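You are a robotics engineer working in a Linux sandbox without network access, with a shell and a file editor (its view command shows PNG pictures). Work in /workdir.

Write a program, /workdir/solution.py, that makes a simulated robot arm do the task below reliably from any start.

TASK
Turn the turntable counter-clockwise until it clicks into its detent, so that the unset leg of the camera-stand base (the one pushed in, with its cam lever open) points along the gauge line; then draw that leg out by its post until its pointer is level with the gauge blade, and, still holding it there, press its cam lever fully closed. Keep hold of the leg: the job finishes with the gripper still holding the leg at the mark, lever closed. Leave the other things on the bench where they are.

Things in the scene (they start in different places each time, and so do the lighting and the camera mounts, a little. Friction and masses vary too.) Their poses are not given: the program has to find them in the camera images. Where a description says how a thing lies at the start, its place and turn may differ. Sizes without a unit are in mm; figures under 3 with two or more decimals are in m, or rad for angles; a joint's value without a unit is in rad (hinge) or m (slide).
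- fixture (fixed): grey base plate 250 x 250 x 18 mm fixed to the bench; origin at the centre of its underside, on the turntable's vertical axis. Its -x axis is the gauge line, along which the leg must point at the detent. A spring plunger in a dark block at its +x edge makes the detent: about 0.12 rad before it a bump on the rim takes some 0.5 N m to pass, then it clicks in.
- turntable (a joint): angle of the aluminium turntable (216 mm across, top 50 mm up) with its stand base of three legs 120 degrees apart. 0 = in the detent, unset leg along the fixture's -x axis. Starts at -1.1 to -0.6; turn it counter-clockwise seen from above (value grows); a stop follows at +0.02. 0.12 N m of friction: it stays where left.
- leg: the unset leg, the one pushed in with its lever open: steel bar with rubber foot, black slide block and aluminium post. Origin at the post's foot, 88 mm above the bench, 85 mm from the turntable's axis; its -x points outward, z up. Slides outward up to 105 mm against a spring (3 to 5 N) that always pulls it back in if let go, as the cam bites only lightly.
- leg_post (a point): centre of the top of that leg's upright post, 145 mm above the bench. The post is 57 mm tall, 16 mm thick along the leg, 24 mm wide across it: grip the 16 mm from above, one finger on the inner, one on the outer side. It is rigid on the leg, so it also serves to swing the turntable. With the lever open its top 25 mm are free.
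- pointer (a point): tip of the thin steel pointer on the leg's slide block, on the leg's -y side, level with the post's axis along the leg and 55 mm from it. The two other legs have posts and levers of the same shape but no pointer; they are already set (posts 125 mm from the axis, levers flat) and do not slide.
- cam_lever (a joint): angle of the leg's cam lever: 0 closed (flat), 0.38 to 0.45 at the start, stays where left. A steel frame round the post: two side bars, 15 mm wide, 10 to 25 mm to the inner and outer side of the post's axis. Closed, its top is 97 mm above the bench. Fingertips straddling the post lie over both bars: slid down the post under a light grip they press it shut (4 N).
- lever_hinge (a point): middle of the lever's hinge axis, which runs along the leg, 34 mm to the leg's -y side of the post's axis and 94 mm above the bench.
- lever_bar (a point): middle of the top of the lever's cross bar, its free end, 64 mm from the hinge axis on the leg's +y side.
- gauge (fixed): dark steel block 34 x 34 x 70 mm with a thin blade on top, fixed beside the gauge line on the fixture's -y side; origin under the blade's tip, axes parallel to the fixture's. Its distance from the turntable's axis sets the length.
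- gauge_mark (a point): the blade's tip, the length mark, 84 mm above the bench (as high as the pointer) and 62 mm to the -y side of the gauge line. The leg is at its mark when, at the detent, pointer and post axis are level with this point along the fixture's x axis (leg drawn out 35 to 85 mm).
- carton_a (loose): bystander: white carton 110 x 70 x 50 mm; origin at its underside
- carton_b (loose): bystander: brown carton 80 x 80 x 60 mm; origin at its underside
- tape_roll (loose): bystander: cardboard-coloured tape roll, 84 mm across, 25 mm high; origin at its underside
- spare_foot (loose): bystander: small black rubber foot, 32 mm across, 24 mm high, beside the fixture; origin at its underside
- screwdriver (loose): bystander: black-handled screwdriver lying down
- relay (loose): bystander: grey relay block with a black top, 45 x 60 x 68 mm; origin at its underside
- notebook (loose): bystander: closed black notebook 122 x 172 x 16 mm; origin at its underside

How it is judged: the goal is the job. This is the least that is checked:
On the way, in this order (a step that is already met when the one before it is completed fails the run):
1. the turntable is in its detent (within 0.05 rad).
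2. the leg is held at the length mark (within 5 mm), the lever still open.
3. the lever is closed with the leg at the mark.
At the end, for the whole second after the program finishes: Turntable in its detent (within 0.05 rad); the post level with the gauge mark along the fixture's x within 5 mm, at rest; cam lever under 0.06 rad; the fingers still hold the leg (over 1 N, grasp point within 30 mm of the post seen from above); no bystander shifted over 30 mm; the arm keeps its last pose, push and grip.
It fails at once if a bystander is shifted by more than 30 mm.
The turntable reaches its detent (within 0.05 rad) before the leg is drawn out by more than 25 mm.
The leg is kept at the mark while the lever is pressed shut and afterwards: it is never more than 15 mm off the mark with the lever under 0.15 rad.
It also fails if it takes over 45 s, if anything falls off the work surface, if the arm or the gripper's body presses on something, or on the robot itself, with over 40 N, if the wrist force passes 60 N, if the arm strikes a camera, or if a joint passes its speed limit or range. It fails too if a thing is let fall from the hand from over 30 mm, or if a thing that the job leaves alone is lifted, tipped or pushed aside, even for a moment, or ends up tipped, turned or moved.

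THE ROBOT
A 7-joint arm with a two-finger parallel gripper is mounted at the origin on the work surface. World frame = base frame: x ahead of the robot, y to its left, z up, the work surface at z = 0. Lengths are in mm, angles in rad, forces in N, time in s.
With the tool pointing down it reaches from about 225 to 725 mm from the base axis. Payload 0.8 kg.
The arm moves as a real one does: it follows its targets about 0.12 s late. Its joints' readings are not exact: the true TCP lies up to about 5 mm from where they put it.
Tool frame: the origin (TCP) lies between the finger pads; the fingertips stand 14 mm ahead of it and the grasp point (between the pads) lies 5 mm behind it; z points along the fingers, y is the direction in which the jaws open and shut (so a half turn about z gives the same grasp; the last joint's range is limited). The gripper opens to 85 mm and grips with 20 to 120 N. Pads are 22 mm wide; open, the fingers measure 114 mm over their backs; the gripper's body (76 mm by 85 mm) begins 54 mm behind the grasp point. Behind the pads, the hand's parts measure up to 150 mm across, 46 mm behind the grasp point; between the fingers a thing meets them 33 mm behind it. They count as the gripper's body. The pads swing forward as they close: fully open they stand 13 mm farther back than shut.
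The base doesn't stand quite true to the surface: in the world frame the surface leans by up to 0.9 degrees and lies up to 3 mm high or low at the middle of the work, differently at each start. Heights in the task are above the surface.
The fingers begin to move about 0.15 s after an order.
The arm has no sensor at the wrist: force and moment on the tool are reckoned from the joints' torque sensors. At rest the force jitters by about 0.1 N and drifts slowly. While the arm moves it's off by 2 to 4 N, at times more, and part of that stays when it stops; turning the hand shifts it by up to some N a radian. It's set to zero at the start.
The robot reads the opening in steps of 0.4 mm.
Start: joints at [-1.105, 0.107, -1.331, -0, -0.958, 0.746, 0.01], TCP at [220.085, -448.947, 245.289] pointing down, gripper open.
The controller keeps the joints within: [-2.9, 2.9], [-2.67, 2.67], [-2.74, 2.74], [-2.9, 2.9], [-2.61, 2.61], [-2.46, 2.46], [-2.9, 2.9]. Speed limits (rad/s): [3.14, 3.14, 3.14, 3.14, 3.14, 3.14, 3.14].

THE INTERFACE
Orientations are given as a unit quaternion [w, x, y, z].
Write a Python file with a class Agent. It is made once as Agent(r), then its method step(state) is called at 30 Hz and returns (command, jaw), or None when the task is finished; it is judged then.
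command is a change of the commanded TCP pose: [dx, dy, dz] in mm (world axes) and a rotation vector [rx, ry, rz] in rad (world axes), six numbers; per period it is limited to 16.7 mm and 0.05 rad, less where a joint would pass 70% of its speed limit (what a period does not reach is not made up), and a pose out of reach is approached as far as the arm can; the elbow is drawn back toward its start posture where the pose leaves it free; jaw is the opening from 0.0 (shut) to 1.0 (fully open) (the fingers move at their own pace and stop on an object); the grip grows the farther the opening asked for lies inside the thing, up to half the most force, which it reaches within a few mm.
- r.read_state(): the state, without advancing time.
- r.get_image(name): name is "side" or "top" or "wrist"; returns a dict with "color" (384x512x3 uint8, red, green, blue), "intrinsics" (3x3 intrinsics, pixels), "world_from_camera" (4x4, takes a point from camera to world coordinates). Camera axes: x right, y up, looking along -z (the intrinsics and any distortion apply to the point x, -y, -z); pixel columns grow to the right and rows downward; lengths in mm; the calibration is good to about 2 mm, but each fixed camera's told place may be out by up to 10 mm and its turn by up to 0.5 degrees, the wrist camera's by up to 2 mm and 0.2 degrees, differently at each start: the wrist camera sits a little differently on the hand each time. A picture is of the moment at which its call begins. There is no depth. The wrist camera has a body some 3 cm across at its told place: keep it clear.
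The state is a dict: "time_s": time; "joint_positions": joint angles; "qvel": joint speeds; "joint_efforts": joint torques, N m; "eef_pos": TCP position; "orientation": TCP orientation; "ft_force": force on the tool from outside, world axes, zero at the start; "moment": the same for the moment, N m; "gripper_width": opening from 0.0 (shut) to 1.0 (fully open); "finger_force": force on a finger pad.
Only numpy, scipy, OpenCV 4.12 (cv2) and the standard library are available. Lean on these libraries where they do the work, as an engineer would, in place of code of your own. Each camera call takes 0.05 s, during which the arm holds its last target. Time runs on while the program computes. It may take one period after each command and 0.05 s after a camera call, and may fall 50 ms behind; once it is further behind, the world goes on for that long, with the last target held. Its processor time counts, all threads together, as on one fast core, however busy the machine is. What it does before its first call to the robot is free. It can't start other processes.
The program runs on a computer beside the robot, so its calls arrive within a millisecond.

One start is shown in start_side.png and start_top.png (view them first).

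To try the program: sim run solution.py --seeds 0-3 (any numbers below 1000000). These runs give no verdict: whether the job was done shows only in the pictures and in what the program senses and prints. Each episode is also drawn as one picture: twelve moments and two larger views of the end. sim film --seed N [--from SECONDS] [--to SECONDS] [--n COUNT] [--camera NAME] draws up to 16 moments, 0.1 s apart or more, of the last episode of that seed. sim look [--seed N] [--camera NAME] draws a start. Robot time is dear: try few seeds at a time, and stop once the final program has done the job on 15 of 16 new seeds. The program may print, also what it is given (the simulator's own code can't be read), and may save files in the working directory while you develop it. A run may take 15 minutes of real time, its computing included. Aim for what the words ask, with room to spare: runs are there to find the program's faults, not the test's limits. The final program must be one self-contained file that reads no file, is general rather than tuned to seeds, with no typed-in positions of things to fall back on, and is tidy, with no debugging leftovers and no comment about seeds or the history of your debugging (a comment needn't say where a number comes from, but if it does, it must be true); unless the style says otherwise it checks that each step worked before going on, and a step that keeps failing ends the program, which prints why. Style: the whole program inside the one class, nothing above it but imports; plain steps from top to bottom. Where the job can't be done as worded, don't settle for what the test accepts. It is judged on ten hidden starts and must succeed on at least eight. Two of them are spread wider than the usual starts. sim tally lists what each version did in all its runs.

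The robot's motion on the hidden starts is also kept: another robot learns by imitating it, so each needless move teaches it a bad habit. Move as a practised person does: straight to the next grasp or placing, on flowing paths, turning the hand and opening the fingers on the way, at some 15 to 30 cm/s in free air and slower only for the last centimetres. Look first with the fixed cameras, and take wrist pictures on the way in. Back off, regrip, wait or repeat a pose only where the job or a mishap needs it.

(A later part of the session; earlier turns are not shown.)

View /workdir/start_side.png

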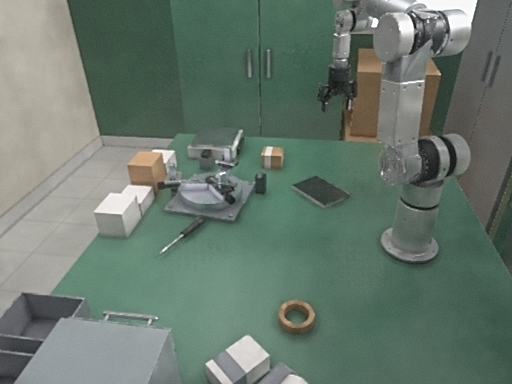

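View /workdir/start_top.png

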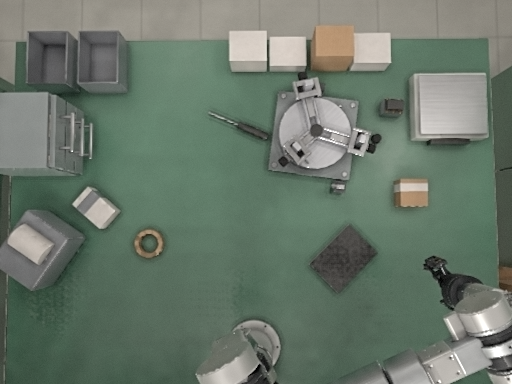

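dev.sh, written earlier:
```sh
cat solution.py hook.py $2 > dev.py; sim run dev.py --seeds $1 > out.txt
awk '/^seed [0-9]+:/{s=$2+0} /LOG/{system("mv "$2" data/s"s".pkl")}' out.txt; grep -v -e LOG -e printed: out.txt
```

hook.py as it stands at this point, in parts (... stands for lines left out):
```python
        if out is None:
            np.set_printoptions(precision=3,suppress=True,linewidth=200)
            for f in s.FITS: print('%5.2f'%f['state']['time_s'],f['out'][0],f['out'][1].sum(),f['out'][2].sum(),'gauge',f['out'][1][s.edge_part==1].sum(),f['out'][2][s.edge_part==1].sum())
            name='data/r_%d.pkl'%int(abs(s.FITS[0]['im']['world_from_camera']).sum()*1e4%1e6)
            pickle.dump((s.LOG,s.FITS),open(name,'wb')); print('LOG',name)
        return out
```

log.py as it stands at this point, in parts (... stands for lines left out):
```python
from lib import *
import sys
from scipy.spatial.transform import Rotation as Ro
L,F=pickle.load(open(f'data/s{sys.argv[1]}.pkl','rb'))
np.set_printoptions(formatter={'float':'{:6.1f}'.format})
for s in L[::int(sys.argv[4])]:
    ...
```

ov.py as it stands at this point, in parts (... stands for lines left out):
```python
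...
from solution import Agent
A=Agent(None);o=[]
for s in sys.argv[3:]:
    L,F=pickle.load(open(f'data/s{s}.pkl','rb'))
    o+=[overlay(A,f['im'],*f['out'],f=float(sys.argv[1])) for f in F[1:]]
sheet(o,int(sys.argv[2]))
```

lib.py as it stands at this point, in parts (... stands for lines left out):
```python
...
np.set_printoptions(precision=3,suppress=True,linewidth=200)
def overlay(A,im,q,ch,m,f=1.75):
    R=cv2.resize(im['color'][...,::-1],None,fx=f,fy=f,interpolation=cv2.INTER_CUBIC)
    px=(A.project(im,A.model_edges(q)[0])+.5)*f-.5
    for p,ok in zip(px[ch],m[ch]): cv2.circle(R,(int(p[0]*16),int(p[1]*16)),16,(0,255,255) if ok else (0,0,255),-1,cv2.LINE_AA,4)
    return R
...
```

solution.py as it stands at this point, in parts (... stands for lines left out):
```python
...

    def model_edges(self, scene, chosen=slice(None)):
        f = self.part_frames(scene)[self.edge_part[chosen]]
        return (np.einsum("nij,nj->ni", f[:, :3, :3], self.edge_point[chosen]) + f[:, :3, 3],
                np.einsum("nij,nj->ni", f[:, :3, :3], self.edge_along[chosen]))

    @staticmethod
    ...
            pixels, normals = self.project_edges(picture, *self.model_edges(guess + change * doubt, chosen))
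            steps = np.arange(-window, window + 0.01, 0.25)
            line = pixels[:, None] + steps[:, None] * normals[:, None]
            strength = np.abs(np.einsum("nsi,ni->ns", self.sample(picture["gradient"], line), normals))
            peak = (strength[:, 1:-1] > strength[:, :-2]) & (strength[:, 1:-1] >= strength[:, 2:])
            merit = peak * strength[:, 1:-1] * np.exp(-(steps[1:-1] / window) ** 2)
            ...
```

```bash
cd /workdir; cat > solution.py <<'E'
import cv2
import numpy as np
from scipy.optimize import least_squares
from scipy.spatial.transform import Rotation


class Agent:
    """Swings the stand's unset leg into the detent, draws it out to the gauge and shuts its lever.

    Things are found by fitting an edge model of the fixture to the camera pictures.
    Units are mm, rad, N and s. A hand pose is (x, y, z, lean about x, lean about y, heading).
    """

    # Entries of a scene vector. YAW and HEADING are the directions of the fixture's and the unset
    # leg's +x axes; REACH and MARK are the post's and the blade's distances from the turntable's axis.
    X, Y, Z, LEAN_X, LEAN_Y, HEADING, YAW, REACH, LEVER, MARK = range(10)
    # Rigid parts of the model; the unset leg is the first of each three.
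    PLATE, GAUGE, RAILS, LEGS, LEVERS, HAND = 0, 1, (2, 3, 4), (5, 6, 7), (8, 9, 10), 11
    # How far each scene entry may be expected to be off before a fit.
    DOUBT_OVERHEAD = (10, 10, 0.01, 1e-4, 1e-4, 0.1, 0.1, 0.01, 0.005, 5)
    DOUBT_APPROACH = (5, 5, 3, 0.004, 0.004, 0.03, 0.02, 0.01, 0.02, 2)
    DOUBT_HOLDING = (2, 2, 1, 0.001, 0.001, 0.02, 0.005, 1, 0.03, 0.2)

    DOWN = Rotation.from_matrix([[0, 1, 0], [1, 0, 0], [0, 0, -1]])  # jaws along the leg, camera on its +y side
    GRASP_Z, SHUT_Z = 139, 111  # TCP above the bench: fingertips 20 mm down the post, and on the closed lever
    JAW_OPEN, JAW_CLEAR, JAW_LIGHT, JAW_FIRM = 85, 42, 16.3, 14
    LIGHT_GRIP = 4.0
    PERIOD, LAG = 1 / 30, 0.135
    # Share of the pose error made up per period: along the leg, across it, up, and the three turns.
    # Directions in which the post holds the hand are left to give.
    SERVO_FREE = (0.1, 0.1, 0.1, 0.1, 0.1, 0.1)
    SERVO_SWING = (0.1, 0.1, 0, 0, 0, 0)
    SERVO_DRAW = (0.15, 0, 0, 0, 0, 0)
    SERVO_SLIDE = (0.18, 0.08, 0.08, 0.08, 0.08, 0)
    SERVO_OFF = (0, 0, 0, 0, 0, 0)

    class StepFailed(Exception):
        """A step did not work, even when tried again."""

    def __init__(self, r):
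        self.build_model()
        self.robot = r
        self.jaw = self.JAW_OPEN
        self.script = self.job()

    def step(self, state):
        self.state = state
        try:
            return next(self.script, None)
        except self.StepFailed as why:
            print(f"Stopped: {why}.")
            return None

    # ---- The job. Each step yields one command per period.

    def job(self):
        self.find_fixture()
        yield from self.reach_for_post()
        yield from self.grip_post()
        yield from self.swing_into_detent()
        yield from self.draw_to_mark()
        yield from self.shut_lever()
        yield from self.hold_at_mark()

    def find_fixture(self):
        """Search the top picture: the rim anywhere ahead of the arm, then the legs, the plate and the gauge."""
        plate, gauge = self.edge_part == self.PLATE, self.edge_part == self.GAUGE
        circles = np.flatnonzero(plate & (self.edge_point[:, 2] > 18))
        for _ in range(3):
            picture = self.take_picture("top")
            scene = np.zeros(10)
            scene[[self.REACH, self.LEVER]] = 85, 0.415
            scene = self.scan_place(picture, scene, np.mgrid[250:850:5, -400:401:5], circles[::3], 0.8)
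            scene = self.scan_place(picture, scene, np.mgrid[-6:7, -6:7], circles, 0.5)
            scene = self.scan(picture, scene, self.HEADING, np.arange(-np.pi, np.pi, 0.025), ~plate & ~gauge)
            quarter_turn = scene[self.HEADING] + 0.85 + np.arange(-np.pi / 4, np.pi / 4, 0.02)
            scene = self.scan(picture, scene, self.YAW, quarter_turn, plate)
            scene = self.scan_mark(picture, scene)
            if self.fit(picture, scene, self.DOUBT_OVERHEAD, windows=(2,), needed=0.6):
                return
        raise self.StepFailed("the fixture was not found in the top picture")

    def reach_for_post(self):
        """Sweep over the fixture and down round the post, correcting the aim from wrist pictures on the way."""
        start, goal = self.hand_pose(), self.grasp_pose(self.scene)
        self.aim, self.sent, self.trim = start, start, np.zeros(6)
        self.past_aims = [(self.state["time_s"], *start)]
        u = np.linspace(0, 1, 400)
        over, down = 1 - (1 - u) ** 3, u ** 8
        span = np.hypot(*(goal - start)[:2])
        times = self.timing(np.hypot(np.diff(over) * span, np.diff(down) * (goal - start)[2]))
        picture_times = list(np.interp(1 - np.array([110, 15]) / span, over, times))
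        clock, located = 0, False
        while clock < times[-1]:
            clock += self.PERIOD
            picture_due = picture_times and clock > picture_times[0]
            skip = 0.025 if picture_due else 0  # half of the camera's pause is made up before it, half after
            clock += skip
            goal = goal + 0.2 * (self.grasp_pose(self.scene) - goal)
            share = np.full(6, np.interp(clock, times, over))
            share[2] = np.interp(clock, times, down)
            yield self.command(start + share * (goal - start), self.SERVO_FREE)
            clock += skip
            if picture_due:
                picture_times.pop(0)
                self.jaw = self.JAW_CLEAR
                located = any(self.look_ahead(search=not located) for _ in range(2)) or located
                if not located and not picture_times:
                    raise self.StepFailed("the fixture was not found in the wrist pictures")

    def grip_post(self):
        for attempt in range(3):
            if attempt:
                self.jaw = self.JAW_CLEAR
                yield from self.wait(0.4, self.SERVO_OFF)
                yield from self.move(self.aim + (0, 0, 70, 0, 0, 0), 0.6)
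                if not self.look_ahead(search=True):
                    raise self.StepFailed("the post was missed and not found again")
                yield from self.move(self.grasp_pose(self.scene), 0.8)
            yield from self.wait(0.6, self.SERVO_FREE, lambda: np.linalg.norm((self.aim - self.hand_pose())[:3]) < 4)
            self.jaw = self.JAW_FIRM
            yield from self.wait(0.2, self.SERVO_FREE)
            yield from self.wait(0.8, self.SERVO_OFF, self.holding)
            if self.holding() and abs(self.hand_pose()[2] - self.aim[2]) < 5:
                return
        raise self.StepFailed("the fingers did not close on the post")

    def swing_into_detent(self):
        """Carry the post round the axis, held 2 mm out so that the leg does not jam on its inner stop."""
        for _ in range(3):
            turn = self.scene[self.YAW] - self.scene[self.HEADING]
            yield from self.carry(turn, 87 - self.scene[self.REACH], 0.5 + 0.7 * abs(turn), self.SERVO_SWING)
            yield from self.wait(0.4, self.SERVO_SWING, lambda: abs(self.miss(self.aim)[1]) < 0.8)
            self.look_at_leg()
            if self.in_detent(0.025):
                return
        raise self.StepFailed("the turntable did not reach its detent")

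    def draw_to_mark(self):
        for _ in range(4):
            draw = self.scene[self.MARK] - self.scene[self.REACH]
            yield from self.carry(0, draw, 0.35 + abs(draw) / 150, self.SERVO_DRAW)
            yield from self.wait(0.15, self.SERVO_DRAW)
            yield from self.wait(0.6, self.SERVO_DRAW, lambda: abs(self.miss(self.aim)[0]) < 0.6)
            self.look_at_leg()
            if self.at_mark(1.5):
                return
        raise self.StepFailed("the leg did not come to the mark")

    def shut_lever(self):
        for extra_push in (6, 10, 14):
            self.aim = self.carried(self.aim, 0, self.scene[self.MARK] - self.scene[self.REACH])
            self.jaw = self.JAW_LIGHT
            yield from self.wait(0.3, self.SERVO_DRAW, lambda: self.state["finger_force"] < 3 * self.LIGHT_GRIP)
            bottomed = yield from self.slide_down(extra_push)
            self.jaw = self.JAW_FIRM
            yield from self.wait(0.8, self.SERVO_DRAW, self.holding)
            self.scene[self.LEVER] = max(0, np.arctan(self.height_over_shut() / 45))
            self.look_at_leg()
            if bottomed and self.scene[self.LEVER] < 0.05:
                return
        raise self.StepFailed("the cam lever did not close")

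    def slide_down(self, extra_push):
        """Slide lightly down the post; True once the fingertips stand still under the extra push."""
        speed, heights, pushes = 0, [], []
        while self.height_over_shut() > -6 and len(heights) < 5 / self.PERIOD:
            heights.append(self.height_over_shut())
            pushes.append(self.state["ft_force"][2])
            stalled_since = np.argmax(np.array(heights) < heights[-1] + 0.4)
            if heights[-1] < 4 and pushes[-1] - pushes[stalled_since] > extra_push:
                return True
            if pushes[-1] - pushes[0] > 35:
                break
            speed = min(speed + 80 * self.PERIOD, np.interp(heights[-1], (4, 14), (8, 35)))
            self.jaw += np.clip(0.004 * (self.state["finger_force"] - self.LIGHT_GRIP), -0.01, 0.01)
            down = self.rotation(self.aim).apply((0, 0, speed * self.PERIOD))
            yield self.command(self.aim + (*down, 0, 0, 0), self.SERVO_SLIDE)
        return False

    def hold_at_mark(self):
        if not self.at_mark(1.5):
            yield from self.draw_to_mark()
        if not self.in_detent(0.04):
            raise self.StepFailed("the turntable has left its detent")

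    # ---- Checks

    def holding(self):
        return self.state["finger_force"] > 25 and self.state["gripper_width"] * self.JAW_OPEN < 18

    def in_detent(self, within):
        return abs(self.scene[self.HEADING] - self.scene[self.YAW]) < within

    def at_mark(self, within):
        return abs(self.scene[self.REACH] - self.scene[self.MARK]) < within

    def height_over_shut(self):
        return self.hand_pose()[2] - self.grasp_pose(self.scene)[2] + self.GRASP_Z - self.SHUT_Z

    # ---- Moving

    def rotation(self, pose):
        return Rotation.from_euler("XYZ", pose[3:]) * self.DOWN

    def hand_pose(self):
        turn = Rotation.from_quat(self.state["orientation"], scalar_first=True) * self.DOWN.inv()
        return np.r_[self.state["eef_pos"], turn.as_euler("XYZ")]

    def grasp_pose(self, scene):
        point = self.part_frames(scene)[self.LEGS[0]] @ (0, 0, self.GRASP_Z, 1)
        return np.r_[point[:3], scene[[self.LEAN_X, self.LEAN_Y, self.HEADING]]]

    def carried(self, pose, turn, draw):
        """Where a hand that holds the post at the given pose goes as the leg is turned and drawn out."""
        moved = self.scene.copy()
        moved[[self.HEADING, self.REACH]] += turn, draw
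        return pose + self.grasp_pose(moved) - self.grasp_pose(self.scene)

    def miss(self, pose):
        """From the hand to a pose: along the jaws, across them, up, and the three turns."""
        miss = pose - self.hand_pose()
        return np.r_[Rotation.from_euler("z", -pose[5]).apply(miss[:3]), miss[3:]]

    def command(self, aim, servo):
        """Head for a pose. The arm gives under load, so what it misses is summed up and added to its target."""
        times, *aims = np.transpose(self.past_aims[-12:])
        due = np.array([np.interp(self.state["time_s"] - self.LAG, times, entry) for entry in aims])
        fix = self.miss(due) * servo
        self.trim += np.r_[Rotation.from_euler("z", due[5]).apply(fix[:3]), fix[3:]]
        if np.linalg.norm(self.trim[:3]) > 40:
            raise self.StepFailed("the hand is blocked")
        self.aim = aim
        self.past_aims.append((self.robot.read_state()["time_s"], *aim))
        change = aim + self.trim - self.sent
        change /= max(1, np.linalg.norm(change[:3]) / 16.5, np.linalg.norm(change[3:]) / 0.049)
        turn = self.rotation(self.sent + change) * self.rotation(self.sent).inv()
        self.sent = self.sent + change
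        return np.r_[change[:3], turn.as_rotvec()], self.jaw / self.JAW_OPEN

    @staticmethod
    def timing(lengths):
        """Times at the ends of a path's pieces: a brisk start, 270 mm/s, a gentle stop."""
        gone = np.cumsum(lengths) - lengths / 2
        speed = np.sqrt(2 * np.minimum(700 * gone, 300 * (lengths.sum() - gone))).clip(max=270)
        return np.r_[0, np.cumsum(lengths / speed)]

    def ease(self, seconds):
        u = np.linspace(0, 1, round(seconds / self.PERIOD) + 1)[1:]
        return u * u * (3 - 2 * u)

    def move(self, goal, seconds):
        start = self.aim
        for share in self.ease(seconds):
            yield self.command(start + share * (goal - start), self.SERVO_FREE)

    def carry(self, turn, draw, seconds, servo):
        start = self.aim
        for share in self.ease(seconds):
            yield self.command(self.carried(start, share * turn, share * draw), servo)
        self.scene[[self.HEADING, self.REACH]] += turn, draw

    def wait(self, seconds, servo, done=lambda: False):
        for _ in range(round(seconds / self.PERIOD)):
            if done():
                return
            yield self.command(self.aim, servo)

    # ---- Looking

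    def look_ahead(self, search):
        """Update the scene from a wrist picture; a search first takes out the top camera's error."""
        picture, scene = self.take_picture("wrist"), self.scene
        if search:
            scene = self.scan_place(picture, scene, np.mgrid[-33:34:3, -33:34:3], self.visible(picture, scene), 1.5)
            scene = self.scan_mark(picture, scene)
        return self.fit(picture, scene, self.DOUBT_APPROACH, windows=(6, 3, 2), needed=0.5)

    def look_at_leg(self):
        """Update the scene while the post is held; further moves count from where the hand then is."""
        if not self.holding():
            raise self.StepFailed("the post slipped out of the fingers")
        for _ in range(3):
            picture, scene = self.take_picture("wrist"), self.scene.copy()
            scene[self.REACH] += self.miss(self.grasp_pose(scene))[0]
            if self.fit(picture, scene, self.DOUBT_HOLDING, windows=(7, 3, 2), needed=0.4):
                shift = (self.hand_pose() - self.aim) * (1, 1, 1, 0, 0, 0)
                self.aim, self.trim = self.aim + shift, self.trim - shift
                self.past_aims = [(self.state["time_s"], *self.aim)]
                return
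        raise self.StepFailed("the leg could not be measured in the wrist picture")

    def take_picture(self, camera):
        """A picture with its gradient and its edge directions (as double angles, so free of sign and contrast)."""
        self.state = self.robot.read_state()
        picture = dict(self.robot.get_image(camera))
        red = cv2.GaussianBlur(np.sqrt(picture["color"][..., 0] * np.float32(128)), (0, 0), 0.7)
        gx, gy = cv2.Scharr(red, -1, 1, 0, scale=1 / 32), cv2.Scharr(red, -1, 0, 1, scale=1 / 32)
        picture["gradient"] = cv2.merge([gx, gy])
        picture["directions"] = cv2.merge([gx * gx - gy * gy, 2 * gx * gy]) / (gx * gx + gy * gy + 16)[..., None]
        return picture

    def scan(self, picture, scene, entry, values, edges):
        """The scene with the value of one entry that suits the picture best."""
        trials = np.tile(scene, (len(values), 1))
        trials[:, entry] = values
        points, along = np.stack([self.model_edges(trial, edges) for trial in trials], axis=1)
        return trials[np.argmax(self.agreement(picture, points, along, 0.5))]

    def scan_mark(self, picture, scene):
        return self.scan(picture, scene, self.MARK, np.arange(105, 190), self.edge_part == self.GAUGE)

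    def scan_place(self, picture, scene, grid, edges, blur):
        """The scene moved by the one of a grid of x, y shifts that suits the picture best."""
        shifts = np.c_[grid[0].ravel(), grid[1].ravel(), np.zeros(grid[0].size)]
        points, along = self.model_edges(scene, edges)
        best = np.argmax(self.agreement(picture, points + shifts[:, None], along, blur))
        return np.r_[scene[:3] + shifts[best], scene[3:]]

    def agreement(self, picture, points, along, blur):
        """For each trial, how well the picture's edges run along the model's."""
        pixels, normals = self.project_edges(picture, points, along)
        seen = self.sample(cv2.GaussianBlur(picture["directions"], (0, 0), blur), pixels)
        nx, ny = normals[..., 0], normals[..., 1]
        return np.mean(seen[..., 0] * (nx * nx - ny * ny) + seen[..., 1] * 2 * nx * ny, axis=-1)

    def fit(self, picture, guess, doubt, windows, needed):
        """Pull the model onto the picture's edges; keep the result if the needed share of them is matched."""
        edges = self.visible(picture, guess)
        if edges.sum() < 100:
            return False
        change = np.zeros(len(guess))
        for window in windows:
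            pixels, normals = self.project_edges(picture, *self.model_edges(guess + change * doubt, edges))
            found, weight = self.nearest_edges(picture, pixels, normals, window)

            def gaps(trial):
                points, _ = self.model_edges(guess + trial * doubt, edges)
                return np.sum((self.project(picture, points) - found) * normals, axis=1)

            change = least_squares(lambda trial: np.r_[weight * gaps(trial), trial], change,
                                   loss="cauchy", f_scale=window / 3, max_nfev=4).x
        matched = (np.abs(gaps(change)) < 1.2) & (weight > 0.5)
        if matched.mean() < needed:
            return False
        self.scene = guess + change * doubt
        return True

    def nearest_edges(self, picture, pixels, normals, window):
        """The strongest near edge along each normal, and a weight from 0 to 1 for it."""
        steps = np.arange(-window, window + 0.01, 0.25)
        lines = pixels[:, None] + steps[:, None] * normals[:, None]
        strength = np.abs(np.einsum("nsi,ni->ns", self.sample(picture["gradient"], lines), normals))
        peak = (strength[:, 1:-1] > strength[:, :-2]) & (strength[:, 1:-1] >= strength[:, 2:])
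        merit = peak * strength[:, 1:-1] * np.exp(-(steps[1:-1] / window) ** 2)
        return lines[np.arange(len(lines)), merit.argmax(1) + 1], np.clip(merit.max(1) / 6, 0, 1)

    def visible(self, picture, scene):
        """Which edge points lie in the picture and behind neither a box of the model nor the fingers."""
        points, _ = self.model_edges(scene, slice(None))
        pixels = self.project(picture, points)
        seen = np.all((pixels > 4) & (pixels < np.array(picture["color"].shape[1::-1]) - 5), axis=1)
        gap = self.state["gripper_width"] * self.JAW_OPEN / 2
        fingers = [(self.HAND, (-half, side * (gap - 1), -70), (half, side * back, tip))
                   for side in (-1, 1) for half, back, tip in ((13, gap + 16, 16), (21, 70, -18))]
        hand = self.frame(self.state["eef_pos"], self.rotation(self.hand_pose()).as_rotvec())
        to_part = np.linalg.inv([*self.part_frames(scene), hand])
        eye = picture["world_from_camera"][:3, 3]
        for part, *corners in self.boxes + fingers:
            turn, shift = to_part[part, :3, :3], to_part[part, :3, 3]
            cuts = (np.array(corners) - turn @ eye - shift)[..., None] / (turn @ (points - eye).T)
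            enter, leave = cuts.min(0).max(0), cuts.max(0).min(0)
            seen &= (enter > leave) | (enter > 0.999)
        return seen

    @staticmethod
    def project(picture, points):
        pose = picture["world_from_camera"]
        rays = (points - pose[:3, 3]) @ ((pose[:3, :3] * (1, -1, -1)) @ picture["intrinsics"].T)
        return rays[..., :2] / rays[..., 2:]

    def project_edges(self, picture, points, along):
        pixels = self.project(picture, points)
        normals = (self.project(picture, points + along) - pixels)[..., ::-1] * (1, -1)
        return pixels, normals / np.linalg.norm(normals, axis=-1, keepdims=True)

    @staticmethod
    def sample(image, pixels):
        return cv2.remap(image, pixels.astype(np.float32), None, cv2.INTER_LINEAR)

    # ---- The model

    def build_model(self):
        """Boxes in their parts' frames, and points along their top edges and round the rim and the hub."""
        self.boxes = [(self.PLATE, (-124.4, -124.4, 0), (124.4, 124.4, 18)),
                      (self.GAUGE, (-17, -45, 0), (17, -11, 70)),  # block
                      (self.GAUGE, (-6, -41, 70), (6, -5, 76.5)),  # blade holder
                      (self.GAUGE, (-2.3, -22, 76.5), (2.3, 0, 91))]  # blade
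        for rails, leg, lever in zip(self.RAILS, self.LEGS, self.LEVERS):
            self.boxes += [(rails, (-108, 11.7, 50), (-16, 17.3, 74)),
                           (rails, (-108, -17.3, 50), (-16, -11.7, 74)),
                           (leg, (-58, -13, 60), (-35, 13, 67)),  # foot
                           (leg, (-8, -12, 88), (8, 12, 145)),  # post
                           (lever, (-25, 0, -3), (-10, 58, 3)),
                           (lever, (10, 0, -3), (25, 58, 3)),
                           (lever, (-25, 58, -3), (25, 70, 3))]
        edges = []
        for part, (x0, y0, _), (x1, y1, z) in self.boxes:
            corners = np.array([(x0, y0, z), (x1, y0, z), (x1, y1, z), (x0, y1, z)], float)
            for a, b in zip(corners, np.roll(corners, -1, 0)):
                length = np.linalg.norm(b - a)
                if length > 15:
                    count = int(length / (8 if part == self.PLATE else 4))
                    edges += [(part, a + (b - a) * (i + 0.5) / count, (b - a) / length) for i in range(count)]
        for radius, z, count in ((107, 50, 120), (19.3, 82, 30)):
            for a in np.linspace(0, 2 * np.pi, count, endpoint=False):
                edges.append((self.PLATE, (radius * np.cos(a), radius * np.sin(a), z), (-np.sin(a), np.cos(a), 0)))
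        self.edge_part, self.edge_point, self.edge_along = map(np.array, zip(*edges))

    @staticmethod
    def frame(origin=(0, 0, 0), turn=(0, 0, 0)):
        matrix = np.eye(4)
        matrix[:3, :3] = cv2.Rodrigues(np.array(turn, float))[0]
        matrix[:3, 3] = origin
        return matrix

    def part_frames(self, scene):
        bench = self.frame(scene[[self.X, self.Y, self.Z]], (scene[self.LEAN_X], scene[self.LEAN_Y], 0))
        plate = bench @ self.frame(turn=(0, 0, scene[self.YAW]))
        gauge = plate @ self.frame((-scene[self.MARK], -62, 0))
        rails = [bench @ self.frame(turn=(0, 0, scene[self.HEADING] + k * 2 * np.pi / 3)) for k in range(3)]
        legs = [f @ self.frame((-reach, 0, 0)) for f, reach in zip(rails, (scene[self.REACH], 125, 125))]
        levers = [f @ self.frame((0, -34, 94), (angle, 0, 0)) for f, angle in zip(legs, (scene[self.LEVER], 0, 0))]
        return np.array([plate, gauge, *rails, *legs, *levers])

    def model_edges(self, scene, edges):
        """World positions and directions of the chosen edge points."""
        frames = self.part_frames(scene)[self.edge_part[edges]]
        return (np.einsum("nij,nj->ni", frames[:, :3, :3], self.edge_point[edges]) + frames[:, :3, 3],
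                np.einsum("nij,nj->ni", frames[:, :3, :3], self.edge_along[edges]))
E
cat > hook.py <<'E'

import pickle, time
Base = Agent
class Agent(Base):
    def __init__(s, r):
        Base.__init__(s, r); s.LOG=[]; s.FITS=[]
    def fit(s, picture, guess, *a, **k):
        ok = Base.fit(s, picture, guess, *a, **k)
        s.FITS.append(dict(im={n:picture[n] for n in ('color','intrinsics','world_from_camera')},state=s.state,guess=guess.copy(),scene=getattr(s,'scene',guess).copy(),ok=ok))
        return ok
    def step(s, st):
        out = Base.step(s, st)
        g=s.script.gi_yieldfrom; names=[]
        while g is not None: names.append(g.__name__); g=g.gi_yieldfrom
        if hasattr(s,'aim'): s.LOG.append(dict(st,aim=s.aim.copy(),hand=s.hand_pose(),trim=s.trim.copy(),jaw=s.jaw,scene=s.scene.copy(),phase='/'.join(names)))
        if out is None:
            name='data/r_%d.pkl'%int(abs(s.FITS[0]['im']['world_from_camera']).sum()*1e4%1e6)
            pickle.dump((s.LOG,s.FITS),open(name,'wb')); print('LOG',name)
        return out
E
cat >> lib.py <<'E'
class Fake:
    def __init__(s,f): s.f=f
    def read_state(s): return s.f['state']
    def get_image(s,n): return s.f['im']
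def load(A,f):
    A.robot=Fake(f);return A.take_picture('')
def matches(A,f,q=None):
    q=f['scene'] if q is None else q
    p=load(A,f);ch=A.visible(p,q);px,n=A.project_edges(p,*A.model_edges(q,slice(None)));fo,w=A.nearest_edges(p,px,n,2)
    return q,ch,ch&(w>.5)&(np.linalg.norm(fo-px,axis=1)<1.2)
E
sed -i "s/\*f\['out'\]/*matches(A,f)/" ov.py; sed -i 's/A.model_edges(q)\[0\]/A.model_edges(q,slice(None))[0]/' lib.py
cat > log.py <<'E'
from lib import *
import sys
from scipy.spatial.transform import Rotation as Ro
L,F=pickle.load(open(f'data/s{sys.argv[1]}.pkl','rb'))
np.set_printoptions(formatter={'float':'{:5.1f}'.format})
for s in L[::int(sys.argv[4])]:
    if float(sys.argv[2])<=s['time_s']<=float(sys.argv[3]):
        R=Ro.from_euler('z',-s['hand'][5]);e=s['aim']-s['hand']
        print('%5.2f'%s['time_s'],s['eef_pos'],'e',R.apply(e[:3]),e[3:]*1e3,'trim',R.apply(s['trim'][:3]),'F',R.apply(s['ft_force']),'jaw %.2f %.1f ff %.1f'%(s['jaw'],s['gripper_width']*85,s['finger_force']),s['phase'][:5],s['phase'][-4:])
E
cat > fits.py <<'E'
from lib import *
import sys
from solution import Agent
A=Agent(None)
for s in sys.argv[1:]:
    L,F=pickle.load(open(f'data/s{s}.pkl','rb'));print('seed',s)
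    for f in F:
        q,ch,m=matches(A,f);g=A.edge_part==1
        print('%5.2f'%f['state']['time_s'],q,f['ok'],'%d %.2f g %d/%d'%(ch.sum(),m.sum()/ch.sum(),m[g].sum(),ch[g].sum()),A.miss(A.grasp_pose(q))[:3].round(1))
E
bash dev.sh 0; python3 fits.py 0; python3 log.py 0 2.2 20 2; python3 ov.py 1.2 3 0
```

View /workdir/z.png

```text
seed 0: ran (10.22 s, 0.29 s of it while the program computed)
  peaks (forces smoothed over 0.04 s; joint_speed as a share of its limit): {'wrist_N': 21.17, 'joint_speed': 0.41}
seed 0 drawn, picture: /workdir/pics/film_15_0.png
1 run
seed 0
 0.00 [622.592  48.045   0.      0.     -0.     -1.229  -0.394  85.      0.415 129.951] True 840 0.84 g 45/57 [-413.   545.9  -96.1]
 2.59 [611.938  49.022  -0.097   0.01    0.005  -1.208  -0.379  85.      0.433 128.457] True 561 0.76 g 38/51 [-81.2  97.1 -94.4]
 2.99 [612.697  48.247  -0.114   0.013   0.005  -1.206  -0.379  85.      0.426 128.38 ] True 596 0.77 g 33/47 [-23.7  27.1 -93.2]
 5.31 [613.568  48.274   0.12    0.013   0.007  -0.372  -0.378  85.023   0.417 128.38 ] True 268 0.74 g 0/0 [ 1.2 -0.9 -0.1]
 6.72 [613.255  48.732   0.339   0.013   0.007  -0.359  -0.375 128.787   0.418 129.227] True 236 0.66 g 16/25 [ 1.2 -0.7  0.4]
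 8.88 [612.927  48.284   0.11    0.013   0.007  -0.368  -0.374 127.942   0.032 129.202] True 144 0.62 g 0/2 [ 1.5 -1.7 28.6]
 2.23 [466.2 -65.5 234.6] e [-32.9  15.6   0.5] [ -6.8  -0.3  78.1] trim [ -4.7   0.4  -8.5] F [  2.2  -5.8  -1.2] jaw 85.00 85.1 ff 0.0 reach post
 2.29 [476.1 -50.5 234.6] e [-32.2  16.8   0.5] [ -6.8  -0.7  77.9] trim [ -4.6   0.7  -8.4] F [  1.8  -6.3  -0.8] jaw 85.00 85.1 ff 0.0 reach post
 2.36 [485.9 -35.6 234.5] e [-31.8  18.1   0.6] [ -6.3  -1.1  77.9] trim [ -4.5   0.9  -8.3] F [  2.5  -5.6  -1.7] jaw 85.00 85.1 ff 0.0 reach post
 2.42 [495.8 -20.7 234.5] e [-31.2  19.3   0.6] [ -6.0  -1.5  77.8] trim [ -4.5   1.2  -8.2] F [  2.4  -6.0  -1.1] jaw 85.00 85.1 ff 0.0 reach post
 2.49 [505.7  -5.8 234.4] e [-30.5  20.5   0.6] [ -5.6  -1.8  77.7] trim [ -4.4   1.4  -8.0] F [  2.8  -5.7  -1.7] jaw 85.00 85.1 ff 0.0 reach post
 2.56 [515.6   9.1 234.3] e [-35.3  25.6   0.6] [ -5.5  -2.2  92.1] trim [ -4.4   1.7  -7.9] F [  2.4  -5.5  -0.8] jaw 85.00 85.1 ff 0.0 reach post
 2.73 [539.2  46.0 232.6] e [-18.3  12.8   2.0] [ -4.2   2.8  62.7] trim [ -4.5   2.4  -7.6] F [ -1.0  -3.7  -1.8] jaw 42.00 85.1 ff 0.0 reach post
 2.79 [539.6  48.1 233.5] e [-29.6  21.9   0.7] [  4.2  -9.3  87.0] trim [ -5.4   3.6  -7.2] F [  5.0 -10.4  -1.3] jaw 42.00 85.1 ff 0.0 reach post
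 2.86 [551.1  62.0 235.5] e [-30.3  19.9  -2.4] [  2.9   3.6  87.8] trim [ -6.2   3.9  -7.3] F [  2.8  -6.0  -0.3] jaw 42.00 83.6 ff 0.0 reach post
 2.92 [558.2  80.0 235.0] e [-25.1  21.1  -4.5] [ -0.7   2.0  79.1] trim [ -6.2   3.9  -7.5] F [  0.7  -6.3  -0.7] jaw 42.00 75.0 ff 0.0 reach post
 2.99 [566.2  94.1 233.2] e [-24.7  23.5 -20.0] [ -0.3   0.9  79.6] trim [ -6.2   3.9  -7.5] F [  1.5  -6.6  -0.5] jaw 42.00 66.1 ff 0.0 reach post
 3.11 [579.9 119.2 224.6] e [ -5.0   5.1 -24.5] [ -3.7   4.2  23.3] trim [ -6.3   4.1  -7.8] F [ -0.3  -3.6  -0.2] jaw 42.00 48.9 ff 0.0 reach post
 3.17 [582.3 124.9 214.9] e [ -0.7   1.2 -26.6] [ -2.4   0.7   7.8] trim [ -6.1   4.2  -8.2] F [  0.6  -6.8   0.6] jaw 42.00 42.2 ff 0.0 reach post
 3.24 [585.6 126.8 202.3] e [ -0.1  -2.5 -24.7] [ -2.3   4.0   1.0] trim [ -6.0   3.7  -8.6] F [  1.3  -5.5   0.7] jaw 42.00 42.2 ff 0.0 reach post
 3.31 [584.8 126.9 189.3] e [  0.2  -1.9 -21.0] [ -1.1  -0.5  -1.7] trim [ -5.9   3.3  -8.8] F [  0.9  -6.7  -0.3] jaw 42.00 42.2 ff 0.0 reach post
 3.38 [584.8 126.6 178.3] e [ -0.0  -1.7 -18.0] [ -0.7  -0.5  -2.4] trim [ -5.9   3.0  -8.9] F [  1.2  -7.1  -0.1] jaw 42.00 42.2 ff 0.0 reach post
 3.44 [585.0 126.7 169.6] e [  0.0  -2.0 -15.9] [ -1.1   1.5  -2.7] trim [ -6.0   2.6  -9.1] F [  0.7  -7.5   0.1] jaw 42.00 42.2 ff 0.0 reach post
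 3.51 [585.2 126.9 162.2] e [  0.2  -2.3 -13.8] [ -1.5   3.5  -2.7] trim [ -5.9   2.2  -9.3] F [ -0.2  -7.3   0.5] jaw 42.00 42.2 ff 0.0 reach post
 3.58 [585.1 126.6 155.6] e [ -0.0  -2.1 -11.2] [ -1.4   4.2  -2.2] trim [ -5.9   1.7  -9.7] F [ -0.1  -7.5   0.2] jaw 42.00 42.2 ff 0.0 reach post
 3.64 [584.7 126.6 149.9] e [  0.1  -1.8  -8.2] [ -1.4   3.8  -2.1] trim [ -5.9   1.4 -10.0] F [  0.7  -7.3  -0.5] jaw 42.00 42.2 ff 0.0 reach post
 3.71 [584.3 126.8 145.4] e [  0.4  -1.5  -5.3] [ -1.7   2.9  -2.0] trim [ -5.9   1.1 -10.2] F [  0.3  -7.2  -0.4] jaw 42.00 42.2 ff 0.0 reach post
 3.77 [584.0 126.6 142.3] e [  0.3  -1.1  -2.3] [ -1.4   2.3  -1.6] trim [ -5.8   0.8 -10.3] F [  0.5  -7.2  -0.5] jaw 14.00 42.2 ff 0.0 grip_ wait
 3.84 [583.9 126.6 140.6] e [  0.4  -1.0  -0.6] [ -1.4   2.0  -1.1] trim [ -5.7   0.6 -10.4] F [  0.7  -7.2  -0.4] jaw 14.00 42.2 ff 0.0 grip_ wait
 3.91 [583.7 126.7 140.2] e [  0.5  -0.9  -0.2] [ -1.4   1.9  -0.8] trim [ -5.6   0.4 -10.4] F [  0.5  -7.2  -0.3] jaw 14.00 42.2 ff 0.0 grip_ wait
 3.98 [584.0 126.6 140.4] e [  0.3  -1.1  -0.4] [ -1.5   2.8  -0.4] trim [ -5.6   0.3 -10.5] F [  0.7  -7.2  -0.2] jaw 14.00 36.2 ff 0.0 grip_ wait
 4.04 [584.0 126.6 140.4] e [  0.4  -1.1  -0.3] [ -1.5   2.7  -0.2] trim [ -5.6   0.3 -10.5] F [  0.4  -7.2  -0.2] jaw 14.00 26.1 ff 0.0 grip_ wait
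 4.11 [583.8 126.7 140.2] e [  0.5  -1.0  -0.1] [ -1.5   2.3  -0.2] trim [ -5.6   0.3 -10.5] F [  0.6  -7.2   0.0] jaw 14.00 16.4 ff 0.8 grip_ wait
 4.17 [583.8 126.9 140.3] e [  0.7  -1.8  -0.3] [ -1.4   2.3   9.1] trim [ -5.4   0.1 -10.5] F [  0.2  -7.4   0.4] jaw 14.00 14.9 ff 46.5 swing arry
 4.24 [583.8 126.9 140.3] e [  0.6  -4.0  -0.3] [ -2.0   2.4  34.9] trim [ -5.3  -0.1 -10.5] F [ -0.8  -7.3   2.0] jaw 14.00 14.9 ff 46.7 swing arry
 4.31 [583.4 126.7 140.3] e [  0.7  -7.1  -0.3] [ -2.0   3.6  67.7] trim [ -5.2  -0.3 -10.5] F [ -0.3  -6.8   3.5] jaw 14.00 14.9 ff 47.2 swing arry
 4.38 [581.1 125.8 140.3] e [  0.7  -9.2  -0.3] [ -2.3   3.0  92.4] trim [ -5.1  -0.4 -10.5] F [ -1.2  -7.1   3.4] jaw 14.00 14.9 ff 47.2 swing arry
 4.44 [578.1 124.5 140.3] e [  0.7 -11.3  -0.3] [ -2.9   3.4 116.3] trim [ -5.0  -0.4 -10.5] F [ -1.5  -6.2   2.8] jaw 14.00 14.9 ff 47.1 swing arry
 4.51 [574.1 122.5 140.3] e [  0.7 -12.8  -0.3] [ -4.0   3.3 134.3] trim [ -4.9  -0.4 -10.5] F [ -1.4  -6.0   3.1] jaw 14.00 14.9 ff 47.0 swing arry
 4.58 [569.6 119.9 140.3] e [  0.7 -13.9  -0.3] [ -5.3   3.2 147.7] trim [ -4.9  -0.4 -10.5] F [ -1.7  -5.5   2.3] jaw 14.00 14.9 ff 47.0 swing arry
 4.64 [564.6 116.7 140.3] e [  0.5 -14.6  -0.4] [ -6.7   3.0 155.8] trim [ -5.0  -0.4 -10.5] F [ -2.0  -5.9   1.9] jaw 14.00 14.9 ff 46.9 swing arry
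 4.71 [559.6 112.8 140.3] e [  0.3 -14.9  -0.4] [ -8.1   2.8 158.8] trim [ -5.1  -0.3 -10.5] F [ -2.2  -5.0   1.9] jaw 14.00 14.9 ff 46.8 swing arry
 4.78 [554.6 108.4 140.3] e [  0.1 -14.7  -0.4] [ -9.5   2.5 156.6] trim [ -5.2  -0.2 -10.5] F [ -1.8  -5.0   0.7] jaw 14.00 14.9 ff 46.7 swing arry
 4.84 [550.0 103.6 140.3] e [ -0.3 -14.1  -0.5] [-10.8   2.3 149.4] trim [ -5.4  -0.1 -10.5] F [ -2.0  -4.5   0.3] jaw 14.00 14.9 ff 46.7 swing arry
 4.91 [546.0  98.7 140.3] e [ -0.6 -13.0  -0.5] [-12.0   2.1 137.1] trim [ -5.6   0.1 -10.5] F [ -1.8  -4.2  -0.7] jaw 14.00 14.9 ff 46.6 swing arry
 4.97 [542.5  93.7 140.2] e [ -1.0 -11.4  -0.5] [-12.9   2.0 119.8] trim [ -5.8   0.2 -10.5] F [ -1.9  -4.1  -1.6] jaw 14.00 14.9 ff 46.6 swing arry
 5.04 [539.6  89.0 140.2] e [ -1.3  -9.4  -0.5] [-13.8   2.1  97.5] trim [ -6.1   0.3 -10.5] F [ -1.1  -3.9  -1.2] jaw 14.00 14.9 ff 46.5 swing arry
 5.11 [538.3  86.8 140.2] e [ -1.5  -9.0  -0.5] [-17.7   5.0  84.5] trim [ -6.4   0.0 -10.5] F [ -0.7  -1.5  -1.7] jaw 14.00 14.9 ff 46.6 swing arry
 5.17 [535.9  81.7 140.2] e [ -1.8  -4.2  -0.5] [-15.7   2.8  38.1] trim [ -6.7   0.0 -10.5] F [ -0.7  -5.3  -1.2] jaw 14.00 14.9 ff 46.5 swing arry
 5.24 [534.9  79.4 140.2] e [ -1.9  -1.6  -0.5] [-16.2   3.7   9.8] trim [ -7.1   0.1 -10.5] F [  0.1  -4.0  -2.0] jaw 14.00 14.9 ff 46.5 swing wait
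 5.31 [534.5  78.6 140.2] e [ -0.3  -0.0   0.0] [-16.4   4.9  -1.5] trim [ -9.1  -0.6 -10.9] F [  1.0  -3.7  -2.4] jaw 14.00 14.9 ff 46.4 draw_ arry
 5.42 [533.9  78.3 140.2] e [ -2.4   0.6   0.0] [-16.4   5.0  -7.7] trim [ -9.0  -0.5 -10.9] F [  0.8  -3.8  -2.0] jaw 14.00 14.9 ff 46.4 draw_ arry
 5.49 [533.6  78.2 140.2] e [ -6.7   0.7   0.1] [-16.8   6.0  -8.8] trim [ -8.8  -0.5 -10.9] F [  1.6  -3.2  -1.9] jaw 14.00 14.9 ff 46.5 draw_ arry
 5.56 [532.0  78.7 140.2] e [-10.9   0.9   0.1] [-16.9   7.5 -10.2] trim [ -8.9  -0.5 -10.9] F [  2.4  -3.4  -2.2] jaw 14.00 14.9 ff 46.5 draw_ arry
 5.62 [528.1  80.2 140.2] e [-13.5   0.9   0.2] [-16.9   7.5 -10.3] trim [ -9.1  -0.5 -10.9] F [  2.4  -3.5  -2.8] jaw 14.00 14.9 ff 46.5 draw_ arry
 5.69 [522.9  82.1 140.2] e [-14.6   1.0   0.2] [-16.9   7.5 -10.8] trim [ -9.4  -0.5 -10.9] F [  2.9  -4.2  -3.5] jaw 14.00 14.9 ff 46.4 draw_ arry
 5.76 [516.6  84.4 140.3] e [-14.3   1.1   0.3] [-16.7   7.4 -11.3] trim [ -9.7  -0.5 -10.9] F [  3.1  -3.8  -4.0] jaw 14.00 14.9 ff 46.3 draw_ arry
 5.83 [510.0  86.9 140.3] e [-12.6   1.2   0.3] [-16.6   7.0 -11.6] trim [-10.0  -0.5 -10.9] F [  2.7  -3.8  -4.9] jaw 14.00 14.9 ff 46.2 draw_ arry
 5.89 [503.8  89.2 140.4] e [ -9.5   1.4   0.3] [-16.5   6.6 -12.1] trim [-10.2  -0.5 -10.9] F [  3.2  -3.9  -5.3] jaw 14.00 14.9 ff 46.2 draw_ arry
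 5.96 [498.4  91.2 140.4] e [ -5.1   1.4   0.2] [-16.4   6.0 -12.5] trim [-10.2  -0.5 -10.9] F [  3.1  -4.5  -5.7] jaw 14.00 14.9 ff 46.2 draw_ arry
 6.03 [494.6  92.5 140.4] e [ -1.1   1.5   0.2] [-16.3   5.4 -12.9] trim [-10.1  -0.5 -10.9] F [  2.5  -4.0  -6.0] jaw 14.00 14.9 ff 46.2 draw_ wait
 6.09 [492.9  93.2 140.4] e [  0.7   1.6   0.2] [-16.3   5.2 -13.1] trim [-10.0  -0.5 -10.9] F [  2.5  -3.9  -6.0] jaw 14.00 14.9 ff 46.2 draw_ wait
 6.16 [492.7  93.2 140.4] e [  0.9   1.6   0.2] [-16.3   5.7 -13.1] trim [ -9.7  -0.5 -10.9] F [  2.8  -3.8  -5.7] jaw 14.00 14.9 ff 46.3 draw_ wait
 6.22 [492.7  93.2 140.4] e [  0.9   1.6   0.2] [-16.3   5.6 -13.1] trim [ -9.5  -0.5 -10.9] F [  2.7  -3.8  -5.5] jaw 14.00 14.9 ff 46.4 draw_ wait
 6.29 [492.7  93.2 140.4] e [  0.9   1.6   0.2] [-16.3   5.7 -13.1] trim [ -9.2  -0.5 -10.9] F [  2.7  -3.9  -5.4] jaw 14.00 14.9 ff 46.4 draw_ wait
 6.36 [492.7  93.2 140.4] e [  0.9   1.6   0.2] [-16.3   5.7 -13.1] trim [ -8.9  -0.5 -10.9] F [  2.8  -3.8  -5.5] jaw 14.00 14.9 ff 46.4 draw_ wait
 6.42 [492.7  93.2 140.4] e [  0.9   1.6   0.2] [-16.3   5.7 -13.1] trim [ -8.7  -0.5 -10.9] F [  2.7  -3.8  -5.6] jaw 14.00 14.9 ff 46.4 draw_ wait
 6.49 [492.7  93.2 140.4] e [  0.9   1.6   0.2] [-16.3   5.6 -13.1] trim [ -8.4  -0.5 -10.9] F [  2.7  -3.8  -5.1] jaw 14.00 14.9 ff 46.4 draw_ wait
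 6.56 [492.8  93.2 140.4] e [  0.9   1.6   0.2] [-16.3   5.4 -13.1] trim [ -8.2  -0.5 -10.9] F [  2.4  -4.0  -4.1] jaw 14.00 14.9 ff 46.5 draw_ wait
 6.62 [492.8  93.2 140.4] e [  0.9   1.6   0.2] [-16.2   5.0 -13.2] trim [ -7.9  -0.5 -10.9] F [  2.0  -4.1  -3.8] jaw 14.00 14.9 ff 46.5 draw_ wait
 6.69 [492.8  93.2 140.4] e [  0.9   1.6   0.2] [-16.3   4.5 -13.2] trim [ -7.7  -0.5 -10.9] F [  1.8  -3.9  -3.8] jaw 14.00 14.9 ff 46.6 draw_ wait
 6.81 [493.0  93.1 140.4] e [ -0.6  -0.0   0.0] [-16.3   4.1 -13.2] trim [ -6.8   1.1 -10.7] F [  1.5  -3.8  -3.8] jaw 16.30 14.9 ff 46.6 shut_ wait
 6.88 [493.0  93.1 140.4] e [ -0.7  -0.0   0.0] [-16.3   4.2 -13.2] trim [ -6.9   1.1 -10.7] F [  1.7  -3.8  -4.1] jaw 16.30 14.9 ff 46.6 shut_ wait
 6.94 [493.0  93.1 140.3] e [ -0.7  -0.0   0.0] [-16.5   4.3  -9.3] trim [ -7.1   1.0 -10.7] F [  1.9  -4.6  -3.7] jaw 16.31 16.0 ff 9.7 shut_ down
 7.01 [492.8  92.6 140.7] e [ -0.7   0.6  -0.8] [-16.0   3.5  -3.3] trim [ -7.4   1.1 -10.7] F [  1.3  -6.0  -3.3] jaw 16.29 16.4 ff 1.7 shut_ down
 7.08 [492.8  92.5 140.7] e [ -0.7   0.7  -1.6] [-15.4   3.0  -1.4] trim [ -7.7   1.1 -10.8] F [  2.0  -6.0  -2.0] jaw 16.28 16.4 ff 2.1 shut_ down
 7.14 [492.6  92.6 140.7] e [ -0.6   0.7  -2.7] [-13.9   2.5  -0.5] trim [ -7.9   1.2 -10.9] F [  2.1  -5.6  -1.8] jaw 16.26 16.4 ff 2.2 shut_ down
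 7.21 [492.6  92.6 140.6] e [ -0.6   0.7  -4.2] [-11.4   2.6  -0.3] trim [ -8.1   1.3 -11.1] F [  1.9  -5.8  -0.2] jaw 16.25 16.4 ff 2.1 shut_ down
 7.28 [492.6  92.6 140.5] e [ -0.6   0.7  -5.9] [ -8.8   2.4   0.2] trim [ -8.3   1.4 -11.4] F [  1.9  -6.2   2.2] jaw 16.23 16.4 ff 2.0 shut_ down
 7.34 [492.5  92.4 139.7] e [ -0.6   0.9  -7.4] [ -5.8   1.5   0.5] trim [ -8.5   1.6 -11.9] F [  2.2  -7.1   3.6] jaw 16.22 16.4 ff 2.3 shut_ down
 7.41 [491.6  92.1 137.4] e [  0.2   1.5  -7.4] [ -3.2  -1.6   0.8] trim [ -8.5   1.8 -12.4] F [  2.7  -7.3   5.0] jaw 16.20 16.4 ff 2.7 shut_ down
 7.47 [489.9  92.3 133.9] e [  1.7   2.0  -6.3] [ -1.4  -6.3   0.3] trim [ -8.0   2.1 -12.7] F [  2.6  -7.8   6.4] jaw 16.20 16.4 ff 3.8 shut_ down
 7.54 [489.6  92.3 131.4] e [  2.0   2.1  -6.1] [ -0.3  -7.5   0.1] trim [ -7.2   2.4 -12.9] F [  1.9  -7.7   8.3] jaw 16.20 16.4 ff 4.4 shut_ down
 7.61 [490.3  92.4 130.2] e [  1.4   1.8  -7.2] [  0.2  -6.1   0.1] trim [ -6.6   2.7 -13.3] F [  1.0  -8.7  11.7] jaw 16.22 16.4 ff 5.6 shut_ down
 7.67 [491.8  92.7 127.9] e [  0.1   1.1  -7.2] [ -0.3  -2.9   0.4] trim [ -6.5   2.9 -13.7] F [  1.3  -7.8  11.0] jaw 16.23 16.4 ff 5.4 shut_ down
 7.74 [492.3  93.2 124.9] e [ -0.2   0.4  -6.4] [ -0.9  -2.0  -0.1] trim [ -6.5   3.0 -14.0] F [  1.2  -7.0  11.0] jaw 16.24 16.4 ff 5.6 shut_ down
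 7.81 [492.9  93.6 122.4] e [ -0.6  -0.2  -5.5] [ -1.3  -0.6  -0.2] trim [ -6.7   3.0 -14.3] F [  1.5  -6.6  10.6] jaw 16.25 16.4 ff 5.3 shut_ down
 7.88 [493.1  94.0 119.7] e [ -0.7  -0.6  -4.0] [ -1.7   0.2  -0.4] trim [ -6.9   2.9 -14.5] F [  1.9  -6.1  10.4] jaw 16.26 16.4 ff 5.2 shut_ down
 7.94 [493.2  94.2 117.8] e [ -0.7  -0.8  -2.9] [ -1.8   0.9  -0.5] trim [ -7.2   2.8 -14.6] F [  1.9  -6.0  10.6] jaw 16.27 16.4 ff 5.4 shut_ down
 8.01 [493.2  94.4 116.5] e [ -0.7  -1.0  -2.1] [ -1.9   1.8  -0.5] trim [ -7.4   2.6 -14.8] F [  2.2  -6.0  10.4] jaw 16.28 16.4 ff 5.1 shut_ down
 8.07 [493.3  94.5 115.4] e [ -0.7  -1.2  -1.6] [ -2.1   2.5  -0.5] trim [ -7.6   2.4 -14.8] F [  2.7  -5.5  10.0] jaw 16.29 16.4 ff 5.0 shut_ down
 8.14 [493.3  94.6 114.7] e [ -0.6  -1.3  -1.4] [ -2.1   3.0  -0.3] trim [ -7.8   2.2 -14.9] F [  2.8  -5.3   9.9] jaw 16.30 16.4 ff 4.8 shut_ down
 8.21 [493.1  94.7 114.0] e [ -0.5  -1.3  -1.2] [ -2.1   3.1  -0.3] trim [ -8.0   2.0 -14.9] F [  2.9  -5.1   9.3] jaw 16.30 16.4 ff 4.5 shut_ down
 8.28 [492.8  94.9 113.2] e [ -0.1  -1.3  -0.9] [ -2.2   2.6  -0.4] trim [ -8.1   1.8 -14.9] F [  2.8  -4.8   8.7] jaw 16.31 16.4 ff 4.3 shut_ down
 8.34 [492.6  95.0 112.4] e [  0.1  -1.3  -0.7] [ -2.2   2.1  -0.8] trim [ -8.1   1.6 -14.9] F [  2.7  -4.7   8.5] jaw 16.31 16.4 ff 4.0 shut_ down
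 8.41 [492.5  95.0 112.1] e [  0.2  -1.3  -0.9] [ -2.2   1.9  -0.8] trim [ -8.0   1.4 -14.8] F [  2.4  -4.8   8.6] jaw 16.31 16.4 ff 4.9 shut_ down
 8.47 [492.5  95.0 112.0] e [  0.2  -1.3  -1.4] [ -2.1   1.8  -0.9] trim [ -7.9   1.2 -14.9] F [  2.0  -4.8  11.5] jaw 16.32 16.4 ff 5.5 shut_ down
 8.54 [492.5  95.0 112.0] e [  0.2  -1.3  -1.9] [ -2.0   1.6  -0.9] trim [ -7.8   1.0 -15.0] F [  1.6  -4.7  12.5] jaw 16.34 16.4 ff 6.2 shut_ down
 8.61 [492.7  95.0 112.0] e [ -0.0  -1.3  -2.4] [ -1.8   2.0  -0.9] trim [ -7.8   0.7 -15.2] F [  1.4  -5.0  13.7] jaw 16.36 16.4 ff 6.8 shut_ down
 8.68 [493.1  94.8 111.9] e [ -0.5  -1.3  -2.9] [ -1.5   2.9  -0.8] trim [ -7.9   0.5 -15.4] F [  1.3  -5.1  15.2] jaw 16.38 16.4 ff 7.5 shut_ down
 8.74 [493.4  94.7 111.9] e [ -0.8  -1.3  -2.9] [ -1.2   3.8  -0.9] trim [ -8.1   0.5 -15.4] F [  1.1  -5.3  16.7] jaw 14.00 16.4 ff 8.2 shut_ wait
 8.81 [493.7  94.6 111.9] e [ -1.1  -1.3  -2.9] [ -1.1   4.6  -0.9] trim [ -8.5   0.5 -15.4] F [  1.3  -5.3  17.9] jaw 14.00 16.4 ff 9.0 shut_ wait
 8.88 [493.8  94.6 112.0] e [  0.0   0.0   0.0] [ -0.9   4.9  -7.0] trim [ -9.8  -0.7 -18.4] F [  1.0  -5.4  20.5] jaw 14.00 15.7 ff 46.7
```

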